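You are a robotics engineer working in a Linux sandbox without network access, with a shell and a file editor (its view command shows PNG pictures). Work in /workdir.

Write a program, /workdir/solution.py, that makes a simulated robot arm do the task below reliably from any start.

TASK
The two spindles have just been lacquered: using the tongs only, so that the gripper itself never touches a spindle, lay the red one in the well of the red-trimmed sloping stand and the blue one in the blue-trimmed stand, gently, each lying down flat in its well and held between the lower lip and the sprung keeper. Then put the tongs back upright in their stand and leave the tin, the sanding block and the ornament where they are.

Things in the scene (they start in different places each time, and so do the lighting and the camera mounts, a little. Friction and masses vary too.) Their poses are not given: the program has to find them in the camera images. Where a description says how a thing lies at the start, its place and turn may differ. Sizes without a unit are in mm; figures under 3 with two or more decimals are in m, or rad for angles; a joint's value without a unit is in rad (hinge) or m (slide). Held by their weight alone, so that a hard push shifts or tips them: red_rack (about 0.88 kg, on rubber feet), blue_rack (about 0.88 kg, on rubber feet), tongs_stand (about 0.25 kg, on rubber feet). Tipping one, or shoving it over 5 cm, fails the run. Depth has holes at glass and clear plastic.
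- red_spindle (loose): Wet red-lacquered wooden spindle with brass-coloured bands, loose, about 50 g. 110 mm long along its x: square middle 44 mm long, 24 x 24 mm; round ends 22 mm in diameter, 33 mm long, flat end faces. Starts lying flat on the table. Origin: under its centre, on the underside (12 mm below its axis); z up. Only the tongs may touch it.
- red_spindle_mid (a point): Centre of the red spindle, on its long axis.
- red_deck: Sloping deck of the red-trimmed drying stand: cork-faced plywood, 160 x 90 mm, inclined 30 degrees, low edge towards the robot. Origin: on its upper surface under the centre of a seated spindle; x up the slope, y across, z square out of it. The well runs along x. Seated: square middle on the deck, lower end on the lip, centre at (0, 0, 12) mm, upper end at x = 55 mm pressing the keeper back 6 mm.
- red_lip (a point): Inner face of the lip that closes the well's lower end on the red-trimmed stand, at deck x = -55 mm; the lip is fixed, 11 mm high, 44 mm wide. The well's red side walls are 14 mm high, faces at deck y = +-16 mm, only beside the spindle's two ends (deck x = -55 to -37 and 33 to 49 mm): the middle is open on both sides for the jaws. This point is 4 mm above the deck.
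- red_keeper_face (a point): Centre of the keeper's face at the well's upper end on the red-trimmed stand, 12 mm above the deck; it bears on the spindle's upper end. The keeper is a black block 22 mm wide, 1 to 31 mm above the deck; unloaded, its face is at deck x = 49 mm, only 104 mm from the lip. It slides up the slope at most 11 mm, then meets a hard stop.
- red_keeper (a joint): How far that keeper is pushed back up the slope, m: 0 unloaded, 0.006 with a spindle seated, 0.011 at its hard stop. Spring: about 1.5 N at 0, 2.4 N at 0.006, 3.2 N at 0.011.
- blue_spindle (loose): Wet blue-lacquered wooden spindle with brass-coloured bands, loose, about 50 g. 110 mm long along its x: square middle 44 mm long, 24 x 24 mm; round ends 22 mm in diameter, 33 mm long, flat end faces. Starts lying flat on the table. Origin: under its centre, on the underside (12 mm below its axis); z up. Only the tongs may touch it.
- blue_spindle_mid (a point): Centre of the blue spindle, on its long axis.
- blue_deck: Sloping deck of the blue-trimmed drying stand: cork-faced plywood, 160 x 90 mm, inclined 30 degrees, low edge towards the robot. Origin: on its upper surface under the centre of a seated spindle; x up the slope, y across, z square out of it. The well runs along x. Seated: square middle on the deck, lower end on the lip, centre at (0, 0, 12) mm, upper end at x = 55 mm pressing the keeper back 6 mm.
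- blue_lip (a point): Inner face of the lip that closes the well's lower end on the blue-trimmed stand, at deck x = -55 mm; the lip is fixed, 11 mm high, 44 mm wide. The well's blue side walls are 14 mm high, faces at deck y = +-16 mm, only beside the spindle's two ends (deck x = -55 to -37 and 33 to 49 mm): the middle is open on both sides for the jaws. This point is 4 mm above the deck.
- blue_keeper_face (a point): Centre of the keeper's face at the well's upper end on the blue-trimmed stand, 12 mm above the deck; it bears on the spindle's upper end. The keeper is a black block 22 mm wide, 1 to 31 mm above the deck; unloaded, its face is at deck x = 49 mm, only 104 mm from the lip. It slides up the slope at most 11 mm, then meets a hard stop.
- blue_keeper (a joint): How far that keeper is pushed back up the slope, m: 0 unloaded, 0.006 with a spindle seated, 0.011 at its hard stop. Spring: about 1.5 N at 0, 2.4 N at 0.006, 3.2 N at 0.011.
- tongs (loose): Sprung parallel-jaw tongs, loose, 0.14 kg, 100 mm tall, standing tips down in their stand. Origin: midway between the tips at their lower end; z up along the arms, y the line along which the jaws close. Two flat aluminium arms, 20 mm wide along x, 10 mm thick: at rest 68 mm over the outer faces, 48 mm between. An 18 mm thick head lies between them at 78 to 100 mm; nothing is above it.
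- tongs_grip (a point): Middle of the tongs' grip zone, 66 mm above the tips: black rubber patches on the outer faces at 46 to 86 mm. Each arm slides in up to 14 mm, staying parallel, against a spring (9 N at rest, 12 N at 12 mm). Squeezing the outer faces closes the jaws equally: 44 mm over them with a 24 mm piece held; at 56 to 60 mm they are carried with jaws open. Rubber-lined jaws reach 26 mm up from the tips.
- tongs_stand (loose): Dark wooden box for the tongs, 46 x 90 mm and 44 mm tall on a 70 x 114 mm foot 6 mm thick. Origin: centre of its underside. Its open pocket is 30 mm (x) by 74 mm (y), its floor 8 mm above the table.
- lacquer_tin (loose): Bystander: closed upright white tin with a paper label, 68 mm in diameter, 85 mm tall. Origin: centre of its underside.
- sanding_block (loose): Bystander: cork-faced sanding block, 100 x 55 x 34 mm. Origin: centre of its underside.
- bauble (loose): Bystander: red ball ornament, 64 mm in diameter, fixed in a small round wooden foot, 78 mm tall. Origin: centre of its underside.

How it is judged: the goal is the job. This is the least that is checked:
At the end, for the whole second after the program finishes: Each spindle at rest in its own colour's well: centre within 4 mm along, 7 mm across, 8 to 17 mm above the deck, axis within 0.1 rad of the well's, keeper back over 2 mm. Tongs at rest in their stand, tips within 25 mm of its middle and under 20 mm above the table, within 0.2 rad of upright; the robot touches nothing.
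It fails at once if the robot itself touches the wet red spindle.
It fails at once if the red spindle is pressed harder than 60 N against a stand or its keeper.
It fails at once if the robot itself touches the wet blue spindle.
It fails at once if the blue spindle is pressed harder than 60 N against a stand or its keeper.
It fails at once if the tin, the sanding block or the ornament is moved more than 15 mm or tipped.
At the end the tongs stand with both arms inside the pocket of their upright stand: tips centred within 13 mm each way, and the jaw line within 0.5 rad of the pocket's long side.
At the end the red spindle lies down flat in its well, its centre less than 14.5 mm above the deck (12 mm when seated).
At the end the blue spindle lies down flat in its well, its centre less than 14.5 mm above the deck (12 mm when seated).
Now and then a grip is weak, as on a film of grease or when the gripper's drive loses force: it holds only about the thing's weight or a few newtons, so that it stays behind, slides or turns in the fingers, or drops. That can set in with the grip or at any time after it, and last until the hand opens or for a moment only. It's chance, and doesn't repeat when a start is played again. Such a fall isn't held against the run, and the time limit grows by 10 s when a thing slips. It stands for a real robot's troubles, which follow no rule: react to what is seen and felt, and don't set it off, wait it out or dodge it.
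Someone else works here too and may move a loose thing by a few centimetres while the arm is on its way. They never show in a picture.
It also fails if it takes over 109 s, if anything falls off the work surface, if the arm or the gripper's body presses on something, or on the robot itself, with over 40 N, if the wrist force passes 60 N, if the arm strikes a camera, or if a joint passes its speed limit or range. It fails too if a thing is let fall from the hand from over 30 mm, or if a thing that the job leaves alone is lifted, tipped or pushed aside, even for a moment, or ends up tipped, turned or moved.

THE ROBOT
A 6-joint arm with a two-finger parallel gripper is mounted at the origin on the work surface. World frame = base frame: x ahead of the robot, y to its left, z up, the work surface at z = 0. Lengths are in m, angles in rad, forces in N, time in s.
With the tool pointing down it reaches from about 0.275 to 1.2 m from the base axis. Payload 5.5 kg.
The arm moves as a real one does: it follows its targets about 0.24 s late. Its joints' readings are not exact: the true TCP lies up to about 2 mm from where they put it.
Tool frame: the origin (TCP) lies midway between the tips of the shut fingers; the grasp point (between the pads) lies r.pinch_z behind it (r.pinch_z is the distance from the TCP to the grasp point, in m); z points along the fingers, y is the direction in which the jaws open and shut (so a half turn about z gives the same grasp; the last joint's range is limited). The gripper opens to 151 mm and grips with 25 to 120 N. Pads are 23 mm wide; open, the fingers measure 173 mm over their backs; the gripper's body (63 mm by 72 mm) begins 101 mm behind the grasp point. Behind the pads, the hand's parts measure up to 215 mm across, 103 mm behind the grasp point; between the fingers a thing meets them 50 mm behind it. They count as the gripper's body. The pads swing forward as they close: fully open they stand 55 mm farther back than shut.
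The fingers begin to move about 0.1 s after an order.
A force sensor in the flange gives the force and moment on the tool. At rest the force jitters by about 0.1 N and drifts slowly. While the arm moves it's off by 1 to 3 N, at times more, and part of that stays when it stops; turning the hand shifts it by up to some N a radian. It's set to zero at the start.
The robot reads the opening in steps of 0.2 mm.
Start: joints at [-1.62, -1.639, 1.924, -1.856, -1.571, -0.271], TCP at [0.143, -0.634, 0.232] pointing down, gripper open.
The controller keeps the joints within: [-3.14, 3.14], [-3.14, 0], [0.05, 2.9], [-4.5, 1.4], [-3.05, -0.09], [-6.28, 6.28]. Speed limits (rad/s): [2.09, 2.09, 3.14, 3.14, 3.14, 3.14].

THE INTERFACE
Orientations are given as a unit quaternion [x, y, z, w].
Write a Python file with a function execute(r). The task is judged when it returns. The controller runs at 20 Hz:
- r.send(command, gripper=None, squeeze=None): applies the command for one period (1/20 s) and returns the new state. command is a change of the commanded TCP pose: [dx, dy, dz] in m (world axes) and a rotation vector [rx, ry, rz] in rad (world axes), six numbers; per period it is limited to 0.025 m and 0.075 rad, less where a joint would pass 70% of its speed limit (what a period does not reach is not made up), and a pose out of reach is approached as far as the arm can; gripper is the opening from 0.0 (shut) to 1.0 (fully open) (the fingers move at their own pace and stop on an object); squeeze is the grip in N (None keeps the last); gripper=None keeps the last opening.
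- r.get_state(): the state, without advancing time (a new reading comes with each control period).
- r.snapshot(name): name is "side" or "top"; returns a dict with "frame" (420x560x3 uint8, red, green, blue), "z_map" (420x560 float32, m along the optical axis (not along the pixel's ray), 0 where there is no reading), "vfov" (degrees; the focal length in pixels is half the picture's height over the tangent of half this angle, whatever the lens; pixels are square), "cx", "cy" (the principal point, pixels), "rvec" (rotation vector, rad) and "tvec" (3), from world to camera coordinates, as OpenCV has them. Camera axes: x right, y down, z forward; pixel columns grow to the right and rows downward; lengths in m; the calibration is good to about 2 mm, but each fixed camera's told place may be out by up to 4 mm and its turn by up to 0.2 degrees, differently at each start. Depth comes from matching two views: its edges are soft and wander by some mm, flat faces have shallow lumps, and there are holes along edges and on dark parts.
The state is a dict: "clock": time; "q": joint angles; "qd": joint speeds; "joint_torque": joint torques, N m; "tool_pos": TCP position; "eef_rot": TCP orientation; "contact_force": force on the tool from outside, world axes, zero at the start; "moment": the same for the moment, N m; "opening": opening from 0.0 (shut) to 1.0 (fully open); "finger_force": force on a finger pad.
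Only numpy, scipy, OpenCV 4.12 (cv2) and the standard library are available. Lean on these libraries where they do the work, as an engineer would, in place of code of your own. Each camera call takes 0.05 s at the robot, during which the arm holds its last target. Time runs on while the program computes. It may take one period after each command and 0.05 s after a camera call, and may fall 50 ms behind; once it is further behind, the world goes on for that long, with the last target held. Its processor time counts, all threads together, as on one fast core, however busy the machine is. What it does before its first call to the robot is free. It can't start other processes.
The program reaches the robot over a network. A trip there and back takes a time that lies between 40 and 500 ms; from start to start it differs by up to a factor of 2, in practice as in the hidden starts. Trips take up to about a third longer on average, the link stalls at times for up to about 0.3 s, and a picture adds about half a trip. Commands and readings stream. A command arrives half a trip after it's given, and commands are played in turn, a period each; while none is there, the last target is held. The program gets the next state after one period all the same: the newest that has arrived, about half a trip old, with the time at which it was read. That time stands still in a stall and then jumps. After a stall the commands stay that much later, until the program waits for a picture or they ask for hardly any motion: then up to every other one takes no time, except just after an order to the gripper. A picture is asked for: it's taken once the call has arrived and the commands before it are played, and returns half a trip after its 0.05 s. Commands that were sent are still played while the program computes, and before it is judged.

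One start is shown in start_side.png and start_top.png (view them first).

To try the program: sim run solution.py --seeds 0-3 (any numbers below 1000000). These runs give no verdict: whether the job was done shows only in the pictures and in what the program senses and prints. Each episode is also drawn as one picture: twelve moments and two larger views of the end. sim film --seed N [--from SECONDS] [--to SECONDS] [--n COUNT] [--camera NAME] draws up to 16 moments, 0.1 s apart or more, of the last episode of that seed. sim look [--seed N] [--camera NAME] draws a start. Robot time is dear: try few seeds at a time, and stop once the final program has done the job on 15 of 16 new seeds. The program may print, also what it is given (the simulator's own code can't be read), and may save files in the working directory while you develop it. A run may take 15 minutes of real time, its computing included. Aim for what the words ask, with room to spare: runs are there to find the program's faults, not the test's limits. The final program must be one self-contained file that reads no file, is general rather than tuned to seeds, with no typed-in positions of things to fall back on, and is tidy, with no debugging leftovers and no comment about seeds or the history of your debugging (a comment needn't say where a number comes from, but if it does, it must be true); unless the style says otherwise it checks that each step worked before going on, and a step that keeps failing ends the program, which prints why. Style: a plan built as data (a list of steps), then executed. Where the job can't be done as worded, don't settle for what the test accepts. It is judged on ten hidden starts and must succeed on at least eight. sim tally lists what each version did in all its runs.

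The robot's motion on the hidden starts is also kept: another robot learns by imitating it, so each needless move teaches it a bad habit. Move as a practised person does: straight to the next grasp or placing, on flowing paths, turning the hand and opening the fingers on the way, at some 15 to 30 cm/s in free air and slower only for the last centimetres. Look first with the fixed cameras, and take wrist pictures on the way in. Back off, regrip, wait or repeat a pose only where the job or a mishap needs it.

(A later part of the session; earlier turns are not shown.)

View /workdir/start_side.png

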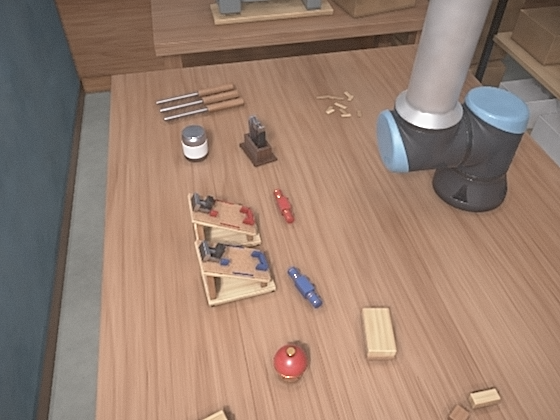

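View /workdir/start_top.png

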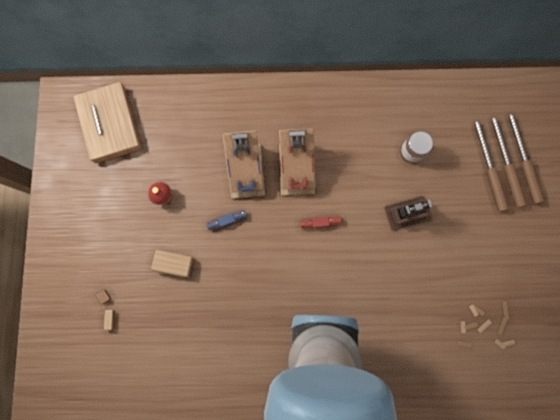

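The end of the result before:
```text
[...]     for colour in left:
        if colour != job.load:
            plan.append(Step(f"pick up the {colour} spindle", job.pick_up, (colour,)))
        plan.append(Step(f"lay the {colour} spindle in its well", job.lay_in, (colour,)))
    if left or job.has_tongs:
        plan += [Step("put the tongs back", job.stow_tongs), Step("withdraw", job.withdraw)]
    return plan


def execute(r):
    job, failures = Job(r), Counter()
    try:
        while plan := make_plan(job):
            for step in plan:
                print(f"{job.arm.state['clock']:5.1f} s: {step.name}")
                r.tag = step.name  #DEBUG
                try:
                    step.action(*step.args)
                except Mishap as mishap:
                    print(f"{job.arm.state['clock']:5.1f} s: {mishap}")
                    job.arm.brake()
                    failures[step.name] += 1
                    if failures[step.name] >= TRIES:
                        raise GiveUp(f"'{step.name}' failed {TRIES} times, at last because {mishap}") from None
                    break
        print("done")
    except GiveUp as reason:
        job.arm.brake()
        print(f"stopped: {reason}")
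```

```bash
cd /workdir && sed -n 255,335p part3.py; cat inj.py; ls data | tail -40; sim tally | tail -40
```

View /workdir/pics/part_0_16.png

```text
        path = route(poses)[0][::4]
        path = path[np.minimum(*(norm(path[:, :2] - T[:2, 3], axis=1) for T in (poses[0], poses[-1]))) > 0.025]
        if not len(path):
            return np.inf
        turned = Rotation.from_euler("ZYX", path[:, 3:]).as_matrix() @ corners
        return self.relief.clearance((path[:, None, :3] + turned.swapaxes(1, 2)).reshape(-1, 3))

    def descend(self, goal, up=UP, speed=0.13):
        """Come straight down on `goal`, lining up on the way."""
        above = (self.arm.target - goal)[:3, 3]
        drop = above @ up
        aside = norm(above - drop * up)
        self.way_out = (drop + 0.02) * up
        if not self.arm.glide([moved(goal, min(0.7 * drop + aside, drop) * up), goal], speed, limit=8):
            self.recoil(up)
            self.doubt = self.has_tongs
            raise Mishap("something is in the way")

    def recoil(self, direction):
        """Take the target back to just short of where the hand met something."""
        arm = self.arm
        start, back = arm.target, max((arm.pose - arm.target)[:3, 3] @ direction, 0) + 0.003
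        for share in np.linspace(0, 1, int(back / 0.015) + 2)[1:]:
            arm.send(moved(start, direction * back * share), watched=False)
        arm.motion = np.zeros(6)

    def grip_tongs(self):
        arm = self.arm
        arm.hold(2)
        arm.close([0.08, 0.076, 0.072, 0.069, 0.067, SNUG], 0.0007)
        if not arm.hold(40, lambda: arm.opening < SNUG + 0.0025 and arm.state["finger_force"] > 0.5):
            raise Mishap("the fingers did not close on the tongs")
        self.has_tongs, self.handled, self.loose, self.way_out = True, True, None, 0.125 * UP

    def open_jaws(self):
        self.load, self.arm.width = None, CARRY
        if not self.arm.hold(40, lambda: self.arm.opening > 0.05):
            raise GiveUp("the jaws do not open")

    # ---- steps

    def take_tongs(self):
        arm, tongs = self.arm, None
        self.grip, self.slipped = np.zeros(3), False

        def grasp():
            return arm.nearer(stowed_pose(self.stand) if tongs is None else tongs, self.tongs_in_hand(0.068))

        for _ in range(TRIES):
            self.travel(moved(grasp(), 0.085 * UP), 0.03 * UP, [(0, WIDE)])
            view, hand = self.look()
            if self.find_stand(view, hand, full_stand_scene) < 0.015:
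                break
        if self.handled:
            tongs = self.tongs_in_stand(view, hand)
        self.descend(grasp())
        self.grip_tongs()

    def tongs_in_stand(self, view, hand):
        """The pose of the tongs, which must be standing in their pocket."""
        if holds_tongs(view, self.stand):
            spread = np.array([0.001, 0.001, 0.01, 0.003, 0.001, 0.03])
            p = fit([view], full_stand_scene, np.r_[self.stand, 0, 0, 0], (MM, MM, 0.02) * 2, spread, hand)
            print("  tongs", (p[3:] * 1e3).round(1))  #DEBUG
            return stowed_pose(p)
        self.surveyed = False
        raise Mishap("the tongs are not in their stand")

    def room(self, hand, width):
        """The least gap, in m, between the hand at this pose and the spindles or what else stands on the table."""
        behind, before = hand_shapes(round(width / MM), 1, 1)
        body = [(x * size, y * size, z) for x, y in product((-1, 0, 1), repeat=2)
                for z, size in ((0.12, 0.036), (0.16, 0.04), (0.2, 0.04), (0.25, 0.05), (0.3, 0.06), (0.4, 0.06))]
        points = np.vstack([solid.verts for shape in behind + before for solid in shape] + [body])
        points = points @ hand[:3, :3].T + hand[:3, 3]
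        over = points[:, 2] - self.relief.heights[self.relief.cells(points)]
        gaps = [over[over < points[:, 2]].min(initial=1)]
        for T in self.spindles.values():
            gaps.append(norm(np.maximum(np.abs(local(T, points)) - (0.055, RADIUS, RADIUS), 0), axis=1).min())
        return min(gaps)

import sys
# name, step prefix, period in step (or 'open' = at first opening order), width, periods (0: until hand opens)
name,spec=sys.argv[1],sys.argv[2]
s=open('dev.py').read()
s+=f'''
SPEC={spec}
_send=Rec.send
def send(s,c,gripper=None,squeeze=None):
    d=s.__dict__; d.setdefault('n',0); d.setdefault('left',None); d.setdefault('want',1.)
    if gripper is not None: s.want=gripper
    if s.left is None and s.tag.startswith(SPEC[0]):
        s.n+=1
        if s.n==SPEC[1] or SPEC[1]=='open' and gripper is not None and gripper*.151>.055:
            s.left=SPEC[3] or 10**6; print('INJECT',s.get_state()['clock']); return _send(s,c,SPEC[2]/.151,40)
    elif s.left:
        s.left-=1
        if s.want>.6 and not SPEC[3]: s.left=0
        return _send(s,c,None if s.left else s.want,None if s.left else 40)
    return _send(s,c,gripper,squeeze)
Rec.send=send
'''
open(name,'w').write(s)
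run_24445_2727.pkl
run_24952_4841.pkl
run_24963_4840.pkl
run_24973_4843.pkl
run_25155_8504.pkl
run_25156_8508.pkl
run_25159_8509.pkl
run_25167_8505.pkl
run_25182_10340.pkl
run_25190_10385.pkl
run_26088_16122.pkl
run_26092_16114.pkl
run_26096_16118.pkl
run_26129_16113.pkl
run_26298_20351.pkl
run_26299_20339.pkl
run_26312_20343.pkl
run_26320_20341.pkl
run_26407_25478.pkl
run_26408_25479.pkl
run_26410_25477.pkl
run_26411_25480.pkl
run_26521_30375.pkl
run_26524_30377.pkl
run_26540_30371.pkl
run_26545_30372.pkl
s0.pkl
s1.pkl
s2.pkl
s3.pkl
s4.pkl
s5.pkl
s6.pkl
s7.pkl
x5.pkl
versions 1-5: 19 runs
version 6, i2.py: 1 runs, on seeds 6; peak wrist force 12 N, highest fall 43 mm, largest shift of a thing to be left alone 0 mm
version 7, i4.py: 1 runs, on seeds 7; peak wrist force 10 N, highest fall 16 mm, largest shift of a thing to be left alone 0 mm
version 8, i3.py: 1 runs, on seeds 8; peak wrist force 11 N, highest fall 34 mm, largest shift of a thing to be left alone 0 mm
version 9, i4.py: 1 runs, on seeds 7; peak wrist force 10 N, highest fall 20 mm, largest shift of a thing to be left alone 0 mm
version 10, i3.py: 1 runs, on seeds 9; peak wrist force 11 N, highest fall 0 mm, largest shift of a thing to be left alone 0 mm
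version 11, i2.py: 1 runs, on seeds 6; peak wrist force 17 N, highest fall 57 mm, largest shift of a thing to be left alone 0 mm
version 12, i1.py: 1 runs, on seeds 5; peak wrist force 11 N, highest fall 70 mm, largest shift of a thing to be left alone 0 mm
version 13, dev.py: 4 runs, on seeds 10-13; peak wrist force 11 N, highest fall 0 mm, largest shift of a thing to be left alone 0 mm
version 14, i3.py: 1 runs, on seeds 16; peak wrist force 61 N, highest fall 191 mm, largest shift of a thing to be left alone 0 mm
version 15, i1.py: 1 runs, on seeds 14; peak wrist force 40 N, highest fall 1 mm, largest shift of a thing to be left alone 0 mm
version 16, i2.py: 1 runs, on seeds 15; peak wrist force 16 N, highest fall 1 mm, largest shift of a thing to be left alone 0 mm
version 17, i4.py: 1 runs, on seeds 17; peak wrist force 26 N, highest fall 4 mm, largest shift of a thing to be left alone 0 mm
The program as it stands hasn't run.
```

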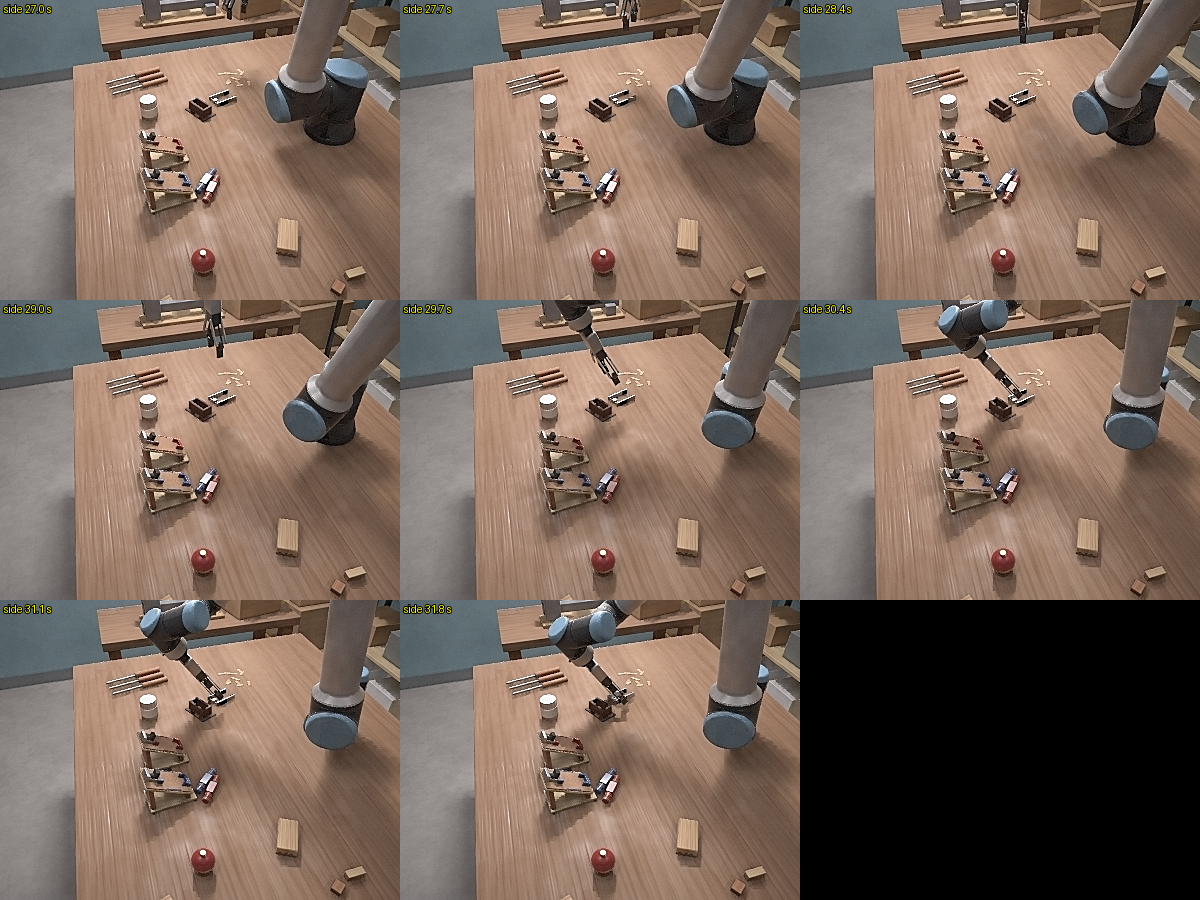

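```bash
cd /workdir && cat rec.py dump.py t8.py; for f in data/run_265*.pkl; do python3 -c "
import pickle,sys
l,s=pickle.load(open('$f','rb')); print('$f',len(l),len(s), l[-1][0] if isinstance(l[-1],(list,tuple)) else l[-1].keys())" | cut -c1-300; done
```

```text
import pickle, os, time
class Rec:
    def __init__(s,r): s.r=r; s.pinch_z=r.pinch_z; s.log=[]; s.shots=[]; s.tag=''
    def get_state(s): return s.r.get_state()
    def send(s,c,gripper=None,squeeze=None):
        st=s.r.send(c,gripper=gripper,squeeze=squeeze); s.log.append((list(c),gripper,squeeze,st,s.tag)); return st
    def snapshot(s,n):
        d=s.r.snapshot(n); s.shots.append(dict(d,name=n,state=s.r.get_state(),k=len(s.log),tag=s.tag)); return d
    def save(s):
        fn='data/run_%d_%d.pkl'%(time.time()%100000,os.getpid()); pickle.dump((s.log,s.shots),open(fn,'wb')); print('saved',fn)
import pickle,sys,numpy as np
from scipy.spatial.transform import Rotation as R
np.set_printoptions(suppress=True,linewidth=200,precision=2,floatmode='fixed')
log,shots=pickle.load(open(sys.argv[1],'rb'))
a,b,n=map(float,sys.argv[2:5])
c=shots[0]['state']['tool_pos'].copy()
for i,(cm,g,sq,s,tag) in enumerate(log):
    c=c+cm[:3]
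    if a<=s['clock']<=b and i%n==0:
        M=R.from_quat(s['eef_rot']).as_matrix()@np.diag([1,-1,-1])
        print(i,tag,'%.2f'%s['clock'],(s['tool_pos']*1e3).round(1),'lag',(c-s['tool_pos'])@M*1e3,'F',s['contact_force']@M,'M',s['moment']@M*10,'w%.1f f%.1f'%(s['opening']*150.8,s['finger_force']))
from devsol import *
import pickle,time,sys,io,contextlib,glob
np.set_printoptions(suppress=True,precision=1,linewidth=200)
class R:
    pinch_z=.018
    def get_state(s): return s.d['state']
    def send(s,*a,**k): return s.d['state']
    def snapshot(s,n): return s.d
for fn in sorted(glob.glob('data/run_2*.pkl'))[1:]:
    log,shots=pickle.load(open(fn,'rb')); print(fn); off=None; n=0
    for d in shots:
        if d['k']==0 or d['name']=='top': continue
        r=R(); r.d=d
        if off is None:
            j=Job(r); j.backdrop=View('side',shots[1]).image
            with contextlib.redirect_stdout(io.StringIO()): v,h=j.look()
            off=j.offset; continue
        if d['tag'][:3] not in('put','pic','lay') or d is shots[-2]: continue
        n+=d['tag'][:3]=='pic'
        if n>4 and d['tag'][:3]=='pic': continue
        out=[]
        for g,good in [((0,0,0),0),((0,.01,0),0),((0,.02,0),0),((0,0,-.3),0),((0,.012,.2),1)]:
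            j=Job(r); j.backdrop=View('side',shots[1]).image; j.offset=off; j.aligned=j.has_tongs=True; j.grip=np.array(g,float)
            j.load=None if d['tag'][:3]!='lay' else 'red' if 'red' in d['tag'] else 'blue'
            try:
                with contextlib.redirect_stdout(io.StringIO()): j.look(good,d['tag'][:3]=='pic')
                out.append('%-18s'%(j.grip*[1e3,1e3,1e2]))
            except Mishap: out.append('%-18s'%'doubt')
        e=local(j.arm.pose,j.side_eye)
        print(d['tag'][:3],'%3.0f'%np.degrees(np.arctan(abs(e[0]/e[1]))),*out)
data/run_26521_30375.pkl 538 9 [np.float64(0.0), np.float64(0.0), np.float64(0.0), np.float64(0.0), np.float64(0.0), np.float64(0.0)]
data/run_26524_30377.pkl 640 11 [np.float64(0.0), np.float64(0.0), np.float64(0.0), np.float64(0.0), np.float64(0.0), np.float64(0.0)]
data/run_26540_30371.pkl 960 17 [np.float64(0.0), np.float64(0.0), np.float64(0.0), np.float64(0.0), np.float64(0.0), np.float64(0.0)]
data/run_26545_30372.pkl 1137 18 [np.float64(0.0), np.float64(0.0), np.float64(0.0), np.float64(0.0), np.float64(0.0), np.float64(0.0)]
```

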